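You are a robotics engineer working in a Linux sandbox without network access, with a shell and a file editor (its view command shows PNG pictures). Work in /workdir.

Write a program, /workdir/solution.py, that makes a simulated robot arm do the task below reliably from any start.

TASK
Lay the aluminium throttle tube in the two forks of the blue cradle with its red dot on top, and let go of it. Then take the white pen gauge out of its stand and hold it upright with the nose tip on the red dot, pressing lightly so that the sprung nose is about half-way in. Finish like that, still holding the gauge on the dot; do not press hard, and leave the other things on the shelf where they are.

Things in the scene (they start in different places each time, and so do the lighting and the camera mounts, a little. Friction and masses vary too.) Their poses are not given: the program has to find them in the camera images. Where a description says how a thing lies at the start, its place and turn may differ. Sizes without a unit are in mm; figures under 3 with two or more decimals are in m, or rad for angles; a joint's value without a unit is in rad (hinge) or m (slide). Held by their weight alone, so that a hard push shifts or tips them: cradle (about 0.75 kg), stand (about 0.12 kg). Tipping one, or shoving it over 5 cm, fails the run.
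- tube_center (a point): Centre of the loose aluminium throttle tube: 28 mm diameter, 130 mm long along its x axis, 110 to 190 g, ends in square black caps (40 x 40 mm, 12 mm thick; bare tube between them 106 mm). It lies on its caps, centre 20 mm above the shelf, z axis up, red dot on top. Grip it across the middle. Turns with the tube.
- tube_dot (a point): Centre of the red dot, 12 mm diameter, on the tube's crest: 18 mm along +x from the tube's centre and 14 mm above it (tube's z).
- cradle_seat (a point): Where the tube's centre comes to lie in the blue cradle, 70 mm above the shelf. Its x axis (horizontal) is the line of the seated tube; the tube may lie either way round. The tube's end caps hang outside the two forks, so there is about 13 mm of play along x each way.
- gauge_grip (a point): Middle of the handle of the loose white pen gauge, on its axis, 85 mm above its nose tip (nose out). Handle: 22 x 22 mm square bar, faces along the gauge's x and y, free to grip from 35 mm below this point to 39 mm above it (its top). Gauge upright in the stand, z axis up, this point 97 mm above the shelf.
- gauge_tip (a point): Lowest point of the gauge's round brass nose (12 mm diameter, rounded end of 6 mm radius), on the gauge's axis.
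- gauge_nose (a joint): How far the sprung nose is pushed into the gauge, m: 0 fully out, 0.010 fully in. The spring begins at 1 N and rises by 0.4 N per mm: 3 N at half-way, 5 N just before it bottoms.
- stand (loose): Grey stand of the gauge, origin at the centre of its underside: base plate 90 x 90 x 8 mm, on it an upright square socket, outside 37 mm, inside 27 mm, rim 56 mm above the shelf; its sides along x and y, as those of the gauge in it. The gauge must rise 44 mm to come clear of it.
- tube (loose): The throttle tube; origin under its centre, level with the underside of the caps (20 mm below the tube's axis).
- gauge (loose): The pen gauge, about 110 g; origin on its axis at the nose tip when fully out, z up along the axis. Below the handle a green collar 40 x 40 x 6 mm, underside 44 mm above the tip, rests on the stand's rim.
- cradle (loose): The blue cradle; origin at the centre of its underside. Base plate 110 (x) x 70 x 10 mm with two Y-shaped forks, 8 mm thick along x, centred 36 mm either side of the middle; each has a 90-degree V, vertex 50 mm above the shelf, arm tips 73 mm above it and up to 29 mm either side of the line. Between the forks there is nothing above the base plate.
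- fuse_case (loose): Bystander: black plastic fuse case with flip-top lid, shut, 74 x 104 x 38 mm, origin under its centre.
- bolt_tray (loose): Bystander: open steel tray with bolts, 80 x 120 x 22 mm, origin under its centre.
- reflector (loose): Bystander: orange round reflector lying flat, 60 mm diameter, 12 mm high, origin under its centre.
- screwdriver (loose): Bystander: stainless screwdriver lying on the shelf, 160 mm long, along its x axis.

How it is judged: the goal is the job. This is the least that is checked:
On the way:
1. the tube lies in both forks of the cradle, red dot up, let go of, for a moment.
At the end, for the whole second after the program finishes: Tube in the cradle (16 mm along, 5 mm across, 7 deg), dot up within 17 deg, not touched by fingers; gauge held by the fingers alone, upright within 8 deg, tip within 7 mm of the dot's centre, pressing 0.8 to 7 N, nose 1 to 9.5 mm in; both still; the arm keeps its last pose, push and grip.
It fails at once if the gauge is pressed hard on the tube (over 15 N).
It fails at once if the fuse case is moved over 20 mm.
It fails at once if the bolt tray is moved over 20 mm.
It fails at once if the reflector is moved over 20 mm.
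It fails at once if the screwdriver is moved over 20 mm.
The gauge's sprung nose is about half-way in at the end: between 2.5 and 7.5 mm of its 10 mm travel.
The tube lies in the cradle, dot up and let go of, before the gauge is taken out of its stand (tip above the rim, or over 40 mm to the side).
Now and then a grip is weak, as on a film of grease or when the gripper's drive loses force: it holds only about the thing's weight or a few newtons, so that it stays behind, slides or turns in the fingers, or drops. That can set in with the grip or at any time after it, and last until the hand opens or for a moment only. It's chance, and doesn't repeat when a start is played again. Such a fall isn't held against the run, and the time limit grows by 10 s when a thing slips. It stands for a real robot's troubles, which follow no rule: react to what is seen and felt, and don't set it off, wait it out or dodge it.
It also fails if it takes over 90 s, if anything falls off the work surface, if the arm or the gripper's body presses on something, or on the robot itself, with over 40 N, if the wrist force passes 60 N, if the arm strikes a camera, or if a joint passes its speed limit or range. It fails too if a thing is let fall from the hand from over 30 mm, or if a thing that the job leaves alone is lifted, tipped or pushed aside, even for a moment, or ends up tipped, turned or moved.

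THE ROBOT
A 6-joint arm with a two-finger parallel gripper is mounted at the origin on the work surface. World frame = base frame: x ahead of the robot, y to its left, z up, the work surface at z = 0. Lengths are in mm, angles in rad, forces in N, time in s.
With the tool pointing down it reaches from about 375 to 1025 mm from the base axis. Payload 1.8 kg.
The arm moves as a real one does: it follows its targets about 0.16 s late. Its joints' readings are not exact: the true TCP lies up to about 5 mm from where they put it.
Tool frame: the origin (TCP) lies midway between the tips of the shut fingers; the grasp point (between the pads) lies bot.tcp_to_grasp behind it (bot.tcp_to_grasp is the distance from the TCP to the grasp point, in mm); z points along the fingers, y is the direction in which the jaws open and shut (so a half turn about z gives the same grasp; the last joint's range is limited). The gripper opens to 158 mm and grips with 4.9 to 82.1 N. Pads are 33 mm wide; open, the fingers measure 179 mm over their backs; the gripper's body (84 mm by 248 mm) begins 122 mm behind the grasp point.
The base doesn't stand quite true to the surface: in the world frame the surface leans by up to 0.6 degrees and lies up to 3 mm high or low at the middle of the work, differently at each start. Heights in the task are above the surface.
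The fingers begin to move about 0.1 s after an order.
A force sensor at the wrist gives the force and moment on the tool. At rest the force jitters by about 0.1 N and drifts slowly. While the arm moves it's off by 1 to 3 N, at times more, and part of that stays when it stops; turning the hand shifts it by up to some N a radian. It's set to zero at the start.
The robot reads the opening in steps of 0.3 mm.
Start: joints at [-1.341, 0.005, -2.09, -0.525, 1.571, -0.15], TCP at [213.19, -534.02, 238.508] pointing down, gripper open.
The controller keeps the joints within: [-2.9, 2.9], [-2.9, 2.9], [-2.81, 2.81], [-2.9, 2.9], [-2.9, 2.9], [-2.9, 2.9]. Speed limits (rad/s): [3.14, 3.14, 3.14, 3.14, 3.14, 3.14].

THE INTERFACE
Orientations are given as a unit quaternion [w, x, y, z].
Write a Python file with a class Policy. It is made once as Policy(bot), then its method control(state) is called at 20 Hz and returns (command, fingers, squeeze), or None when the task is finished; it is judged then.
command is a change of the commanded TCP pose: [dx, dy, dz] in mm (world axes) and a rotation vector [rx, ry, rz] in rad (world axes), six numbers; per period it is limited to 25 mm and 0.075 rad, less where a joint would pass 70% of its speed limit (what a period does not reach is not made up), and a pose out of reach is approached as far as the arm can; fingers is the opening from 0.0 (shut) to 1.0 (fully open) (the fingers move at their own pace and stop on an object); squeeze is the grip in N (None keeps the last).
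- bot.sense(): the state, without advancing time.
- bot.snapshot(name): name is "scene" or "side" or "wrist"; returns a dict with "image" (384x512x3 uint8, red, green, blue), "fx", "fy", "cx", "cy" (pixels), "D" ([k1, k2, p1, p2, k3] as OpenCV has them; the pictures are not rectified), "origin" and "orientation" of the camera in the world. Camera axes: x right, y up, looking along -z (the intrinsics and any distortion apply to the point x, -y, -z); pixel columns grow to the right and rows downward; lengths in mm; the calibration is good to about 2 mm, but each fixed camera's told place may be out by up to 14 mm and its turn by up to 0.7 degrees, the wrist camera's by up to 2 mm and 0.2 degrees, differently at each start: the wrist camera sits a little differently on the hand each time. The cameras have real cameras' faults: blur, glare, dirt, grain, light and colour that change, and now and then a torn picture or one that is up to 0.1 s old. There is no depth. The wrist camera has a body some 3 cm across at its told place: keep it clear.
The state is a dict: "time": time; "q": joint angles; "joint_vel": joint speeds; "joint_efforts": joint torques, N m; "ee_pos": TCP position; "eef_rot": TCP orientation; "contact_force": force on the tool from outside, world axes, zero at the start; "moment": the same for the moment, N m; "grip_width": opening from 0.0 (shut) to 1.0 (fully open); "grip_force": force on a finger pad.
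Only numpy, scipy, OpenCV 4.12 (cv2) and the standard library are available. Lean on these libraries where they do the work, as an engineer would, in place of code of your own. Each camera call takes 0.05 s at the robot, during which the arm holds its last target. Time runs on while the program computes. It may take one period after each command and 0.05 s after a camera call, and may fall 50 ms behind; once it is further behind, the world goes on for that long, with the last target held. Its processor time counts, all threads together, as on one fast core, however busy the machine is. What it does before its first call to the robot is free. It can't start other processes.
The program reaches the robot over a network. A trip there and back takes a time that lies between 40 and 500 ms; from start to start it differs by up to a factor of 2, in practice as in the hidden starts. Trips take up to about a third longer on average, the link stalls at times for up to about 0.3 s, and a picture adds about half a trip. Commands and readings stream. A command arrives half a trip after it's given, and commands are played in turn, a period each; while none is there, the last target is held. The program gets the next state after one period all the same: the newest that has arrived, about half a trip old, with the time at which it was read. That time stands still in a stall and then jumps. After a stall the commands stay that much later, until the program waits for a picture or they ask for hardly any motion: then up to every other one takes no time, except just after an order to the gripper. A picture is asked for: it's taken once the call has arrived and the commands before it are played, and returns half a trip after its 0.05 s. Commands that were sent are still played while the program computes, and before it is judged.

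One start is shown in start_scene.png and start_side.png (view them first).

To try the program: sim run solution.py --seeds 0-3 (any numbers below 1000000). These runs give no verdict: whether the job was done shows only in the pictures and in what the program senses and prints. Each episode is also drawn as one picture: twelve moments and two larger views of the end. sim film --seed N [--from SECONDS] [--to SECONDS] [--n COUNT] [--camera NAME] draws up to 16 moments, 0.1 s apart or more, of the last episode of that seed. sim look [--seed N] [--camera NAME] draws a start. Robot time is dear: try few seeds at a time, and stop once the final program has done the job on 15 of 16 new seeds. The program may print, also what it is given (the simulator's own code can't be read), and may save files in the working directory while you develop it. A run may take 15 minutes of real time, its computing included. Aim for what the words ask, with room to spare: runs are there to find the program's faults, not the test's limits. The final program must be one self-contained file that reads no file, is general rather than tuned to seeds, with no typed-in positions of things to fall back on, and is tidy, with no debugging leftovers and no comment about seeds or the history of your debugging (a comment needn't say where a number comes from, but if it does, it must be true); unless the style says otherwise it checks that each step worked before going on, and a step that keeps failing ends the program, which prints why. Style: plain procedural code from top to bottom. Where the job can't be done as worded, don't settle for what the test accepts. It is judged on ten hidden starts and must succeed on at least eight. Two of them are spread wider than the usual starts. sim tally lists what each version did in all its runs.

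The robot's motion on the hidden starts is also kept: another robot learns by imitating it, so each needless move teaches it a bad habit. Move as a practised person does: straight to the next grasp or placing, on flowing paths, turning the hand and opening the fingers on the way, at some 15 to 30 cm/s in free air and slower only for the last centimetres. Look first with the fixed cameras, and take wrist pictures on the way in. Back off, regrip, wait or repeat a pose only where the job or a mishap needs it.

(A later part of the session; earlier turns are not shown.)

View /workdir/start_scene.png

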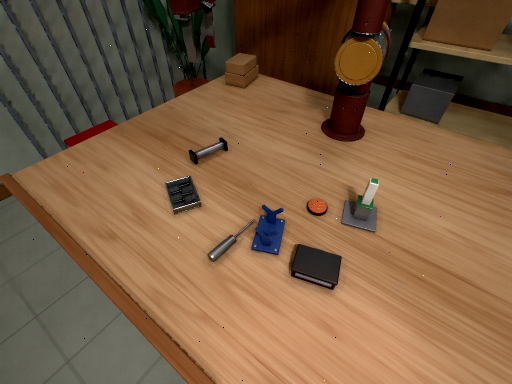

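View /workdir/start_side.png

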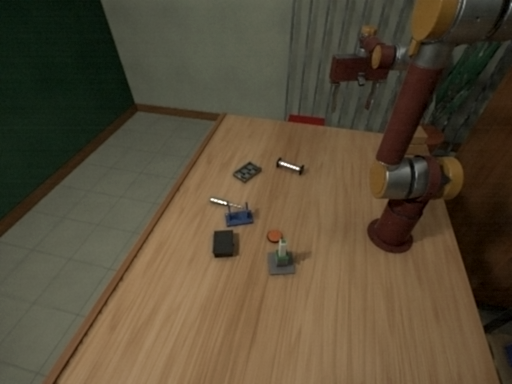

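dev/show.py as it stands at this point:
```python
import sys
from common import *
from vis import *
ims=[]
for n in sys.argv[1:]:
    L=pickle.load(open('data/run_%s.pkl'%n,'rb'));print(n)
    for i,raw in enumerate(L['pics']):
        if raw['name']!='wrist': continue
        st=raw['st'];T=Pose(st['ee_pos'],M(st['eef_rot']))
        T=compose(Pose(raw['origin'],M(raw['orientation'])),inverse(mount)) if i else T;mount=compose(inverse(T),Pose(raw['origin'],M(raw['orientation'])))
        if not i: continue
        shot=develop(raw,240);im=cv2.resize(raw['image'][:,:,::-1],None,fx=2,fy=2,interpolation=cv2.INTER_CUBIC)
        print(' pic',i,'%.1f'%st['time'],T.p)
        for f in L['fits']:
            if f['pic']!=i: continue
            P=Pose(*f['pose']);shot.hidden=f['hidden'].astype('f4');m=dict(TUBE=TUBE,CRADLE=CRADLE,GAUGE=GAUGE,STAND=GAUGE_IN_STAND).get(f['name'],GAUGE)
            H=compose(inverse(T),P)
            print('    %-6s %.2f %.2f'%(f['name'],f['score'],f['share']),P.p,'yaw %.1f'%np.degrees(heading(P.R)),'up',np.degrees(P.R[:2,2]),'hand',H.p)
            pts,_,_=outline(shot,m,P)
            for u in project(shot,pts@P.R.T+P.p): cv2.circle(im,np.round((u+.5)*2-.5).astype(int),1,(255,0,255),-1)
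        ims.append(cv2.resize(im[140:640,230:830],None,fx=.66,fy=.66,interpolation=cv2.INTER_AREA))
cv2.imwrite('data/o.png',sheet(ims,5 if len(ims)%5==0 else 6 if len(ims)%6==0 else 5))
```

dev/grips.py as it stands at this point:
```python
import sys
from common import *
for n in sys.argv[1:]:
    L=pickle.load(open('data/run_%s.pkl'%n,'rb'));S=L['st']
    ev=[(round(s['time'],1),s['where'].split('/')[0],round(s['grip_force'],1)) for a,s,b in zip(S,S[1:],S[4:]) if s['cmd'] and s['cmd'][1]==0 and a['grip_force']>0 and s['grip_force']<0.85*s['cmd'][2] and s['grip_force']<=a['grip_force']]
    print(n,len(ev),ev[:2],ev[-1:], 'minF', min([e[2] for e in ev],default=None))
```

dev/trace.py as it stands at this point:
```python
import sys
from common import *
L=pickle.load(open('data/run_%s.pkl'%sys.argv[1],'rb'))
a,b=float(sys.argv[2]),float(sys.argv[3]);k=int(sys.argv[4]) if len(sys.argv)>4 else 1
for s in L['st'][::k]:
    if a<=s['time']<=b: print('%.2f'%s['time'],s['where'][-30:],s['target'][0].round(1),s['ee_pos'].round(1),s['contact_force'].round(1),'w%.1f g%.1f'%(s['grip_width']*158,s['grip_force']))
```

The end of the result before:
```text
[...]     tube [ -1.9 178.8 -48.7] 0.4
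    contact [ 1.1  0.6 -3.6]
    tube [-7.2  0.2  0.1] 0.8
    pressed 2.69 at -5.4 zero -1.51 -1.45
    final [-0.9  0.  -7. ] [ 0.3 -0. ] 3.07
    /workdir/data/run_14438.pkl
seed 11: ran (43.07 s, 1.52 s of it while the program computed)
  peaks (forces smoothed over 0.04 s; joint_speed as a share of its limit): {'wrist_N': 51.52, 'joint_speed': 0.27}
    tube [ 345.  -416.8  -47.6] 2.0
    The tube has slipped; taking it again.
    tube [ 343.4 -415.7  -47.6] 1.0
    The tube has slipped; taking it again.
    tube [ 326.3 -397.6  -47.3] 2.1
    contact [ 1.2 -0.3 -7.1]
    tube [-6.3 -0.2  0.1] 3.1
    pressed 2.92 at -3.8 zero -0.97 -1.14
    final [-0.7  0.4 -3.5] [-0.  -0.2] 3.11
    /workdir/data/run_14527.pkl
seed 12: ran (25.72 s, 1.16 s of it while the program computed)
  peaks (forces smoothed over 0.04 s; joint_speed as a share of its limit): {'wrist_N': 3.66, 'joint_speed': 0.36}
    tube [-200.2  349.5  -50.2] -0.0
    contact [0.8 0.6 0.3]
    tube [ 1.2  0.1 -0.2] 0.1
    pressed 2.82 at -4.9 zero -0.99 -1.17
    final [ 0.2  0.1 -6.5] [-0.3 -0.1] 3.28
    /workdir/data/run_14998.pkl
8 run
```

```bash
cd /workdir; python3 dev/show.py 12290 12291 14230 14438 14527 | cut -c1-120; python3 dev/grips.py 12287 12290 12292 12291 14230 14438 14527 14998; python3 dev/trace.py 14527 4 22 4
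```

View /workdir/data/o.png

```text
12290
 pic 3 5.4 [478.87 259.98 114.34]
    TUBE   0.82 0.72 [471.89 253.62  19.18] yaw 97.3 up [-0.    0.02] hand [ 6.37  7.   95.15]
 pic 4 5.9 [479.77 260.92 113.52]
    TUBE   0.82 0.70 [471.89 253.53  19.21] yaw 97.1 up [-0.    0.02] hand [ 7.39  7.87 94.31]
 pic 5 7.3 [479.3  285.82 124.09]
    TUBE   0.79 0.66 [471.8  258.29  19.9 ] yaw 97.1 up [0.01 0.  ] hand [ 27.44   7.3  104.23]
 pic 6 12.1 [590.79 -32.53 101.67]
    TUBE   0.70 0.79 [591.92 -33.98 111.58] yaw -1.1 up [0.55 0.07] hand [ 1.13  1.44 -9.91]
    TUBE   0.18 0.79 [591.75 -33.81 110.75] yaw -1.2 up [1.42 0.93] hand [ 0.96  1.27 -9.08]
    CRADLE 0.75 0.99 [ 624.49 -121.23   70.06] yaw -6.7 up [ 0.03 -0.  ] hand [34.63 88.34 31.6 ]
 pic 7 16.7 [ 623.42 -120.38  161.09]
    CRADLE 0.39 0.99 [ 623.89 -120.81   69.53] yaw -6.5 up [-0.03  0.03] hand [ 0.47  0.44 91.55]
    TUBE   0.46 0.78 [ 626.16 -121.4    69.86] yaw -6.6 up [0.08 0.61] hand [ 2.8   0.76 91.23]
 pic 8 17.5 [ 624.54 -121.08  163.65]
    CRADLE 0.39 1.00 [ 624.18 -120.91   69.33] yaw -6.6 up [0.04 0.01] hand [-0.39 -0.13 94.32]
    TUBE   0.47 0.81 [ 629.1  -121.78   69.66] yaw -6.6 up [0.11 0.85] hand [ 4.59  0.16 93.98]
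 pic 9 18.9 [ 600.36 -118.44  176.07]
    CRADLE 0.41 1.00 [ 624.47 -120.74   69.21] yaw -6.5 up [-0.01 -0.01] hand [ 24.09  -0.58 106.89]
    TUBE   0.44 0.82 [ 629.75 -121.66   69.4 ] yaw -6.5 up [0.07 0.53] hand [ 29.44  -0.28 106.7 ]
 pic 10 21.0 [ 379.43 -234.97  173.89]
    STAND  0.88 0.99 [ 376.36 -229.14   84.34] yaw 41.1 up [ 0.26 -0.18] hand [-6.64 -1.1  89.54]
 pic 11 25.6 [ 579.55 -148.59  197.11]
    GAUGE  0.59 1.00 [ 577.8  -148.48  208.36] yaw 41.2 up [ 0.31 -0.39] hand [ -1.27   1.23 -11.26]
    GAUGE  0.00 0.97 [ 578.88 -148.71  210.98] yaw 41.2 up [ 0.11 -1.19] hand [ -0.38   0.57 -13.87]
    CRADLE 0.42 1.00 [ 623.76 -120.04   69.21] yaw -6.7 up [ 0.02 -0.01] hand [  7.89 -51.93 127.93]
    TUBE   0.33 0.90 [ 629.28 -120.92   69.11] yaw -6.7 up [-0.13 -1.18] hand [ 12.18 -55.5  128.04]
 pic 12 30.0 [ 646.22 -120.9   137.02]
    GAUGE  0.51 0.97 [ 644.25 -120.7   148.19] yaw 41.0 up [ 0.11 -0.1 ] hand [ -1.37   1.33 -11.18]
    GAUGE  0.33 0.95 [ 644.2  -120.72  148.25] yaw 41.0 up [ 0.2  -0.12] hand [ -1.39   1.39 -11.24]
12291
 pic 3 6.4 [397.67 381.53 114.23]
    TUBE   0.83 0.91 [389.41 389.49  20.98] yaw 59.9 up [-0.  0.] hand [  1.5  -11.35  93.26]
 pic 4 10.8 [480.52 190.25 100.71]
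    TUBE   0.71 0.79 [480.32 190.38 109.92] yaw -161.7 up [0.4  0.08] hand [-0.18 -0.19 -9.21]
    TUBE   0.23 0.77 [480.05 190.31 108.19] yaw -161.7 up [ 1.08 -0.01] hand [-0.45 -0.22 -7.48]
    CRADLE 0.68 1.00 [512.52 107.33  68.33] yaw 17.0 up [0.01 0.03] hand [ 4.11 88.79 32.35]
 pic 5 15.1 [510.58 106.84 159.49]
    CRADLE 0.39 0.84 [508.72 105.1   68.2 ] yaw 17.4 up [-0.02  0.05] hand [-2.16  1.15 91.29]
    TUBE   0.51 0.79 [518.33 107.98  68.26] yaw -162.6 up [ 0.03 -0.06] hand [ 7.87  1.22 91.21]
 pic 6 18.2 [ 557.2  -400.57  173.64]
    STAND  0.78 1.00 [ 552.92 -380.48   83.3 ] yaw 66.2 up [0.22 0.02] hand [-10.21 -17.84  90.33]
 pic 7 23.9 [462.26  42.46 199.32]
    GAUGE  0.62 1.00 [461.52  42.66 210.52] yaw 66.4 up [ 0.03 -0.14] hand [ -0.7   0.1 -11.2]
    GAUGE  0.00 1.00 [461.81  42.74 211.48] yaw 66.4 up [ 0.2  -0.49] hand [ -0.46  -0.09 -12.16]
    CRADLE 0.56 1.00 [514.59 107.56  68.36] yaw 17.2 up [ 0.03 -0.05] hand [ 21.1  -80.39 131.22]
    TUBE   0.67 0.68 [518.29 108.32  68.15] yaw -162.8 up [-0.04  0.19] hand [ 24.18 -82.58 131.45]
 pic 8 28.3 [500.32 103.02 139.11]
    GAUGE  0.55 0.99 [499.32 103.39 150.14] yaw 66.4 up [ 0.2  -0.15] hand [ -0.99   0.07 -11.03]
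    GAUGE  0.25 0.99 [499.25 103.34 150.29] yaw 66.4 up [ 0.36 -0.2 ] hand [ -1.03   0.14 -11.18]
14230
 pic 3 5.7 [418.91 305.51 114.01]
    TUBE   0.73 0.76 [418.04 289.95  21.68] yaw 63.4 up [-0.01  0.01] hand [15.07 -4.   92.33]
 pic 4 6.2 [419.99 306.83 113.43]
    TUBE   0.72 0.73 [417.94 289.88  22.18] yaw 63.2 up [-0.   -0.01] hand [16.75 -3.31 91.25]
 pic 5 7.7 [427.58 330.59 125.25]
    TUBE   0.71 0.79 [417.99 290.29  22.3 ] yaw 63.1 up [-0.01 -0.02] hand [ 41.3   -3.33 102.94]
 pic 6 12.5 [600.84 -16.46 103.66]
    TUBE   0.75 0.93 [599.89 -15.33 113.4 ] yaw 18.6 up [ 18.31 -54.29] hand [ 0.56  1.37 -9.74]
    TUBE   0.28 0.93 [599.95 -15.27 113.2 ] yaw 18.7 up [ 18.36 -54.27] hand [ 0.49  1.41 -9.54]
    CRADLE 0.79 0.96 [ 621.9  -119.14   69.08] yaw 16.3 up [0.17 0.05] hand [  11.8  -104.17   34.53]
 pic 7 16.3 [ 618.25 -116.07  158.9 ]
    CRADLE 0.37 0.92 [ 625.01 -124.87   69.  ] yaw 15.0 up [0.01 0.03] hand [-4.58 -9.68 89.95]
    TUBE   0.59 0.85 [ 625.49 -124.82   69.21] yaw 15.0 up [ 12.2  -45.35] hand [-5.06 -9.77 89.73]
 pic 8 22.1 [ 624.31 -125.78  161.69]
    CRADLE 0.44 0.99 [ 624.57 -122.39   68.94] yaw 15.0 up [-0.   -0.04] hand [-1.16  2.74 92.77]
    TUBE   0.51 0.83 [ 627.44 -121.68   68.99] yaw -164.7 up [-0.15  0.65] hand [-4.11  2.69 92.71]
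 pic 9 24.2 [ 496.8  -318.95  175.1 ]
    STAND  0.89 0.97 [ 491.2  -334.07   84.05] yaw 46.0 up [ 0.47 -0.13] hand [15.4  -3.79 91.1 ]
 pic 10 28.7 [ 664.78 -167.47  197.64]
    GAUGE  0.59 0.88 [ 664.69 -165.63  209.13] yaw 46.0 up [ 0.1  -0.07] hand [ -1.27   1.35 -11.48]
    GAUGE  0.00 0.81 [ 665.01 -166.92  210.95] yaw 46.0 up [-0.87  0.6 ] hand [ -0.57   0.22 -13.3 ]
    CRADLE 0.48 1.00 [ 623.99 -124.54   69.42] yaw 14.7 up [ 0.04 -0.09] hand [ -2.4   59.09 128.26]
    TUBE   0.40 0.89 [ 624.06 -124.4    69.49] yaw -165.3 up [ 0.33 -1.18] hand [ -2.54  59.14 128.19]
 pic 11 33.3 [ 608.6  -130.01  136.49]
    GAUGE  0.52 0.99 [ 608.31 -128.14  147.89] yaw 46.1 up [0.17 0.06] hand [ -1.17   1.49 -11.4 ]
    GAUGE  0.34 0.88 [ 608.4  -127.88  145.99] yaw 46.0 up [0.79 0.58] hand [-1.41  1.61 -9.5 ]
14438
 pic 3 4.1 [ 498.48 -157.91  114.07]
    TUBE   0.79 0.90 [ 498.09 -171.34   21.3 ] yaw 120.0 up [ 0.01 -0.01] hand [10.69  8.24 92.76]
 pic 4 8.3 [508.77 -88.7   98.96]
    TUBE   0.75 0.93 [509.66 -88.04 108.7 ] yaw -18.8 up [ 0.88 -0.32] hand [ 0.56 -0.92 -9.75]
    TUBE   0.29 0.93 [509.48 -88.04 107.97] yaw -18.8 up [ 1.67 -0.5 ] hand [ 0.4  -0.86 -9.02]
    CRADLE 0.82 1.00 [547.14  -8.75  68.33] yaw 159.9 up [ 0.1  -0.08] hand [ 10.71 -88.05  30.6 ]
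 pic 5 12.4 [546.05  -8.97 159.98]
    CRADLE 0.43 0.85 [543.22  -7.68  68.22] yaw 160.0 up [0.   0.02] hand [-3.14 -0.3  91.77]
    TUBE   0.70 0.78 [550.89 -10.72  68.31] yaw -19.8 up [0.07 0.17] hand [ 5.11 -0.08 91.68]
 pic 6 14.4 [431.58 187.02 173.78]
    STAND  0.84 0.91 [427.81 177.    84.41] yaw 70.6 up [ 0.19 -0.07] hand [-0.47 10.85 89.35]
 pic 7 18.9 [523.75  40.96 197.04]
    GAUGE  0.60 1.00 [523.92  41.64 208.14] yaw 70.6 up [ 0.6 -0.3] hand [ -0.1   -0.69 -11.1 ]
    GAUGE  0.07 1.00 [523.48  41.6  207.1 ] yaw 70.6 up [ 0.57 -0.25] hand [ -0.5   -0.5  -10.06]
    CRADLE 0.50 0.99 [547.57  -9.2   68.16] yaw 160.3 up [0.02 0.03] hand [ 39.56  39.21 128.8 ]
    TUBE   0.65 0.78 [551.41 -10.82  68.28] yaw -19.8 up [-0.07 -0.17] hand [ 43.73  39.46 128.67]
 pic 8 23.6 [566.61 -17.38 137.43]
    GAUGE  0.52 0.97 [566.35 -16.69 148.24] yaw 70.6 up [ 0.29 -0.03] hand [ -0.39  -0.55 -10.82]
    GAUGE  0.36 0.97 [566.28 -16.79 148.19] yaw 70.6 up [0.37 0.1 ] hand [ -0.42  -0.43 -10.77]
14527
 pic 3 6.8 [438.15 414.49 114.92]
    TUBE   0.79 0.97 [431.55 417.76  22.44] yaw 20.5 up [0.03 0.02] hand [-5.63 -5.01 92.47]
 pic 4 11.7 [383.88 404.36 174.27]
 pic 5 13.4 [429.77 417.02 114.45]
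    TUBE   0.79 0.91 [432.39 416.09  22.45] yaw 20.4 up [-0.02  0.  ] hand [ 1.99  1.9  92.01]
 pic 6 17.9 [399.27 402.09 174.56]
 pic 7 19.6 [432.92 391.27 114.61]
    TUBE   0.80 0.94 [435.54 391.29  22.75] yaw 19.9 up [-0.01  0.01] hand [ 2.48  0.97 91.86]
 pic 8 24.9 [475.27 -26.29 102.29]
    TUBE   0.58 0.63 [473.42 -26.25 111.56] yaw 144.0 up [ 0.28 -0.16] hand [-1.54  1.07 -9.27]
    TUBE   0.20 0.79 [472.54 -25.8  107.49] yaw 143.8 up [ 2.04 -0.58] hand [-2.51  1.22 -5.19]
    CRADLE 0.81 0.95 [ 456.51 -114.79   67.12] yaw 153.2 up [-0.05  0.04] hand [36.85 82.62 35.16]
 pic 9 28.7 [ 454.6  -114.13  158.25]
    CRADLE 0.38 0.90 [ 454.93 -114.53   66.67] yaw 153.2 up [-0.02  0.05] hand [ 0.55  0.16 91.59]
    TUBE   0.56 0.80 [ 461.39 -117.54   66.75] yaw 153.4 up [-0.06 -0.08] hand [ 7.67 -0.08 91.5 ]
 pic 10 31.0 [ 628.42 -296.5   171.82]
    STAND  0.86 0.98 [ 619.72 -287.64   84.26] yaw 13.7 up [0.09 0.06] hand [-11.01   5.38  87.58]
 pic 11 36.0 [509.77 -81.86 198.65]
    GAUGE  0.60 0.97 [508.29 -81.36 209.95] yaw 13.8 up [-0.14 -0.31] hand [ -0.83   1.32 -11.3 ]
    GAUGE  0.06 0.92 [509.38 -81.59 211.57] yaw 13.7 up [-1.21 -0.94] hand [ -0.34   0.31 -12.92]
    CRADLE 0.48 0.97 [ 456.11 -113.83   66.55] yaw 153.2 up [0.01 0.  ] hand [ 18.19  59.72 132.13]
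    TUBE   0.64 0.84 [ 460.65 -116.31   66.64] yaw 153.2 up [1.13 2.11] hand [ 21.67  55.89 132.03]
 pic 12 41.1 [ 444.45 -107.98  138.94]
    GAUGE  0.51 0.97 [ 443.08 -107.24  150.12] yaw 13.7 up [-0.05 -0.16] hand [ -0.98   1.21 -11.18]
    GAUGE  0.22 0.99 [ 442.89 -106.91  149.18] yaw 13.7 up [-0.02 -0.09] hand [ -1.35   1.31 -10.24]
12287 0 [] [] minF None
12290 0 [] [] minF None
12292 0 [] [] minF None
12291 0 [] [] minF None
14230 6 [(13.2, 'seat_tube', 22.6), (13.3, 'seat_tube', 13.2)] [(13.5, 'seat_tube', 28.6)] minF 13.2
14438 0 [] [] minF None
14527 12 [(8.9, 'seat_tube', 5.8), (9.0, 'seat_tube', 3.9)] [(9.6, 'seat_tube', 0.0)] minF 0.0
14998 0 [] [] minF None
4.15 sight_tube/move [413.1 -20.2 168.6] [ 369.5 -183.4  191.2] [-0.3  0.1 -1. ] w48.0 g0.0
4.27 sight_tube/move [416.2  35.2 161.6] [ 378.  -169.   191.8] [-0.2 -0.5  0.1] w48.0 g0.0
4.55 sight_tube/move [419.4  90.7 154.6] [ 404.2 -100.3  182.9] [-0.1 -0.  -0.2] w48.0 g0.0
4.75 sight_tube/move [422.5 146.2 147.6] [412.9 -45.9 175.9] [ 0.5  0.6 -0.8] w48.0 g0.0
4.93 sight_tube/move [425.7 201.6 140.6] [416.6   5.  169.6] [ 0.7 -0.4 -0.2] w48.0 g0.0
5.05 sight_tube/move [428.8 257.1 133.6] [418.3  37.5 165.3] [ 0.1 -1.   0.7] w48.0 g0.0
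5.34 sight_tube/move [432.  312.6 126.6] [419.6 118.3 152.2] [0.2 0.4 0.5] w48.0 g0.0
5.55 sight_tube/move [435.1 367.5 119.7] [422.8 175.7 145. ] [0.6 0.6 0.2] w48.0 g0.0
5.70 sight_tube/move [437.4 407.1 114.7] [425.3 217.1 139.8] [-0.2 -1.1 -0.3] w48.0 g0.0
5.95 sight_tube/move [437.9 416.2 113.5] [429.4 286.2 131. ] [ 0.7 -0.1 -0.2] w48.0 g0.0
6.12 sight_tube/observe/glance/hold [437.9 416.3 113.5] [432.  332.2 125.1] [0.5 0.1 0.6] w48.0 g0.0
7.02 seat_tube/move [437.5 416.4 109.6] [438.2 416.1 113.7] [ 0.4  0.4 -0.1] w48.0 g0.0
7.22 seat_tube/move [435.3 417.4  87.6] [438.  416.2 113.6] [ 0.3  0.5 -0.1] w48.0 g0.0
7.41 seat_tube/move [433.3 418.2  54.6] [437.9 416.3 113.3] [0.2 0.2 0.2] w48.0 g0.0
7.61 seat_tube/move [433.1 418.3  27.5] [438.6 417.8 107.2] [0.6 1.  0.3] w48.0 g0.0
7.83 seat_tube/move [433.1 418.3  15.1] [436.  418.5  81.8] [0.7 0.5 0.6] w48.0 g0.0
8.00 seat_tube/move [433.1 418.3  13. ] [434.3 418.8  54.3] [0.3 0.7 0.3] w48.0 g0.0
8.20 seat_tube/grip/hold [433.1 418.3  12.9] [433.2 418.3  27.4] [ 0.7  0.6 -1.5] w48.0 g0.0
8.40 seat_tube/grip/hold [433.1 418.3  12.9] [433.9 418.7  17.3] [ 0.6  0.1 -0.2] w48.0 g0.0
8.53 seat_tube/grip/hold [433.1 418.3  12.9] [433.3 418.4  14. ] [ 0.4  0.3 -0.6] w48.0 g0.0
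8.83 seat_tube/move [433.1 418.3  13.5] [433.5 418.7  13.5] [0.1 0.1 0.9] w26.8 g29.9
9.03 seat_tube/move [433.1 418.3  25.4] [433.4 418.6  13.4] [-0.1 -0.1  0.6] w27.7 g3.6
9.18 seat_tube/move [433.1 418.3  55.4] [433.3 418.6  13.2] [0.5 0.3 1.1] w27.7 g3.6
9.41 seat_tube/move [433.7 411.9  85.6] [433.3 418.6  13.2] [0.7 0.8 0.6] w27.7 g3.6
9.62 seat_tube/move [437.1 378.   97.6] [431.9 417.2  27.7] [1.4 0.5 0.7] w7.6 g0.0
9.80 find_tube/move [438.5 363.6  99.2] [429.3 415.5  53.6] [ 0.3 -0.6 -0.1] w0.6 g0.0
10.03 find_tube/move [438.5 363.6 106.6] [429.1 412.5  83.5] [-0.4  2.9  0.1] w0.6 g0.0
10.23 find_tube/move [436.3 365.2 132.4] [434.2 381.8  96.9] [ 1.1 -0.9 -0.5] w0.6 g0.0
10.41 find_tube/move [415.8 380.8 158.6] [437.1 366.1  98.8] [ 0.6 -0.1 -0.1] w12.7 g0.0
10.61 find_tube/move [389.2 401.  172.3] [435.5 362.2 103.4] [ 0.6  0.5 -0.7] w46.8 g0.0
10.82 find_tube/move [383.3 405.5 175. ] [435.3 362.1 129.8] [ 1.4 -0.5  0.5] w48.0 g0.0
11.03 find_tube/glance/hold [383.3 405.5 175. ] [417.4 376.2 155.9] [ 1.3 -0.2  0.2] w48.0 g0.0
11.97 sight_tube/move [387.2 406.4 169.9] [383.3 405.4 174.9] [0.6 0.1 0.1] w48.0 g0.0
12.18 sight_tube/move [408.4 410.9 142.7] [383.3 405.5 175. ] [0.6 0.2 0. ] w48.0 g0.0
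12.39 sight_tube/move [428.  415.1 117.4] [383.5 405.6 175.1] [ 0.3 -0.4  0.3] w48.0 g0.0
12.58 sight_tube/move [431.  415.8 113.5] [388.3 409.2 166.1] [-1.3 -0.3  0.7] w48.0 g0.0
12.74 seat_tube/move [431.  415.8 113.4] [404.7 413.3 145.9] [ 0.3  0.7 -0.1] w48.0 g0.0
13.56 seat_tube/move [431.5 415.9 106.1] [431.2 415.9 113.9] [0.4 0.4 0. ] w48.0 g0.0
13.72 seat_tube/move [432.9 416.3  79.5] [431.2 415.8 113.7] [ 0.4  0.4 -0.1] w48.0 g0.0
13.96 seat_tube/move [433.7 416.6  46.5] [431.6 416.1 113.3] [0.4 0.4 0. ] w48.0 g0.0
14.17 seat_tube/move [433.7 416.6  22.8] [435.3 418.7 104.6] [0.5 0.1 1.7] w48.0 g0.0
14.37 seat_tube/move [433.7 416.6  14. ] [435.1 417.8  74.1] [ 0.4 -0.1 -0.6] w48.0 g0.0
14.48 seat_tube/move [433.7 416.6  12.9] [435.5 417.7  54.8] [ 0.5 -0.  -0.1] w48.0 g0.0
14.74 seat_tube/grip/hold [433.7 416.6  12.9] [435.  417.1  22.6] [ 0.2  1.  -0.7] w48.0 g0.0
14.96 seat_tube/grip/hold [433.7 416.6  12.9] [434.5 416.9  14.4] [0.6 0.5 0.1] w48.0 g0.0
15.11 seat_tube/grip/hold [433.7 416.6  12.9] [434.5 416.9  13.7] [0.4 0.3 0.2] w45.7 g0.0
15.30 seat_tube/move [433.7 416.6  13.5] [434.3 417.   13.6] [0.  0.3 1.4] w26.8 g29.9
15.57 seat_tube/move [433.7 416.6  21.8] [448.9 422.9  25.8] [ 2.8 -3.4 49.4] w5.9 g25.5
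15.78 find_tube/move [433.7 416.6  24.5] [450.4 423.3  26.8] [ 1.7 -5.6 51. ] w0.6 g26.2
15.95 find_tube/move [433.7 416.6  36.4] [448.4 422.7  27. ] [ 3.8 -2.4 34.5] w0.6 g17.7
16.13 find_tube/move [433.7 416.6  66.5] [441.7 420.   27.1] [ 1.5 -1.1 16.2] w0.6 g8.4
16.38 find_tube/move [433.7 416.6 100.5] [437.3 421.1  27.2] [-0.3  4.4  8.7] w35.3 g3.8
16.56 find_tube/move [431.  415.6 134.2] [431.7 415.4  31.7] [-0.4  0.3 -2.3] w47.7 g0.0
16.77 find_tube/move [412.4 408.8 163. ] [430.3 413.7  62.5] [-0.   0.1 -0.5] w48.0 g0.0
16.95 find_tube/move [398.  403.6 174.4] [430.9 414.3  92.6] [ 0.6  0.3 -0.3] w48.0 g0.0
17.16 find_tube/glance/hold [397.1 403.3 175. ] [428.6 412.7 127.6] [1.5 0.1 0.3] w48.0 g0.0
18.03 sight_tube/move [397.5 403.1 174.2] [396.9 403.2 174.5] [0.6 0.2 0. ] w48.0 g0.0
18.27 sight_tube/move [407.4 399.7 157.8] [396.8 403.3 174.7] [ 0.7  0.3 -0.2] w48.0 g0.0
18.44 sight_tube/move [427.  393.1 125.3] [396.8 403.2 174.8] [ 0.6  0.2 -0.2] w48.0 g0.0
18.54 sight_tube/move [433.9 390.7 113.8] [396.8 403.2 174.8] [0.6 0.2 0.1] w48.0 g0.0
18.88 sight_tube/observe/glance/hold [434.1 390.6 113.5] [409.6 400.2 151.2] [ 2.2  0.4 -0.3] w48.0 g0.0
19.66 seat_tube/move [434.2 390.7 111.8] [434.3 390.9 114.1] [0.4 0.4 0.1] w48.0 g0.0
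19.86 seat_tube/move [435.2 391.1  94.8] [434.4 390.7 113.8] [0.4 0.1 0.1] w48.0 g0.0
20.03 seat_tube/move [436.6 391.7  62.6] [434.3 390.7 113.7] [0.6 0.2 0.2] w48.0 g0.0
20.25 seat_tube/move [437.  391.8  32.9] [434.9 391.1 110.7] [0.6 0.8 1.4] w48.0 g0.0
20.46 seat_tube/move [437.  391.8  17.1] [435.9 391.7  89.9] [0.4 0.4 0.5] w48.0 g0.0
20.65 seat_tube/move [437.  391.8  13.3] [436.8 391.6  58.8] [ 0.2  0.  -0.2] w48.0 g0.0
20.82 seat_tube/grip/hold [437.  391.8  13.2] [436.7 391.3  34.1] [ 0.2  0.1 -0.6] w48.0 g0.0
21.07 seat_tube/grip/hold [437.  391.8  13.2] [437.  391.4  15.8] [ 0.2  0.3 -0.1] w48.0 g0.0
21.27 seat_tube/grip/hold [437.  391.8  13.2] [437.5 391.8  13.9] [0.7 0.4 0.3] w48.0 g0.0
21.37 seat_tube/grip/hold [437.  391.8  13.2] [437.5 391.9  13.8] [0.6 0.4 0.3] w44.6 g0.0
21.62 seat_tube/move [437.  391.8  14.9] [437.3 392.1  13.8] [-0.2  0.   2. ] w26.8 g29.9
21.84 seat_tube/move [437.  391.8  31.9] [437.3 392.1  13.8] [-0.9 -0.4  4. ] w26.8 g30.0
```

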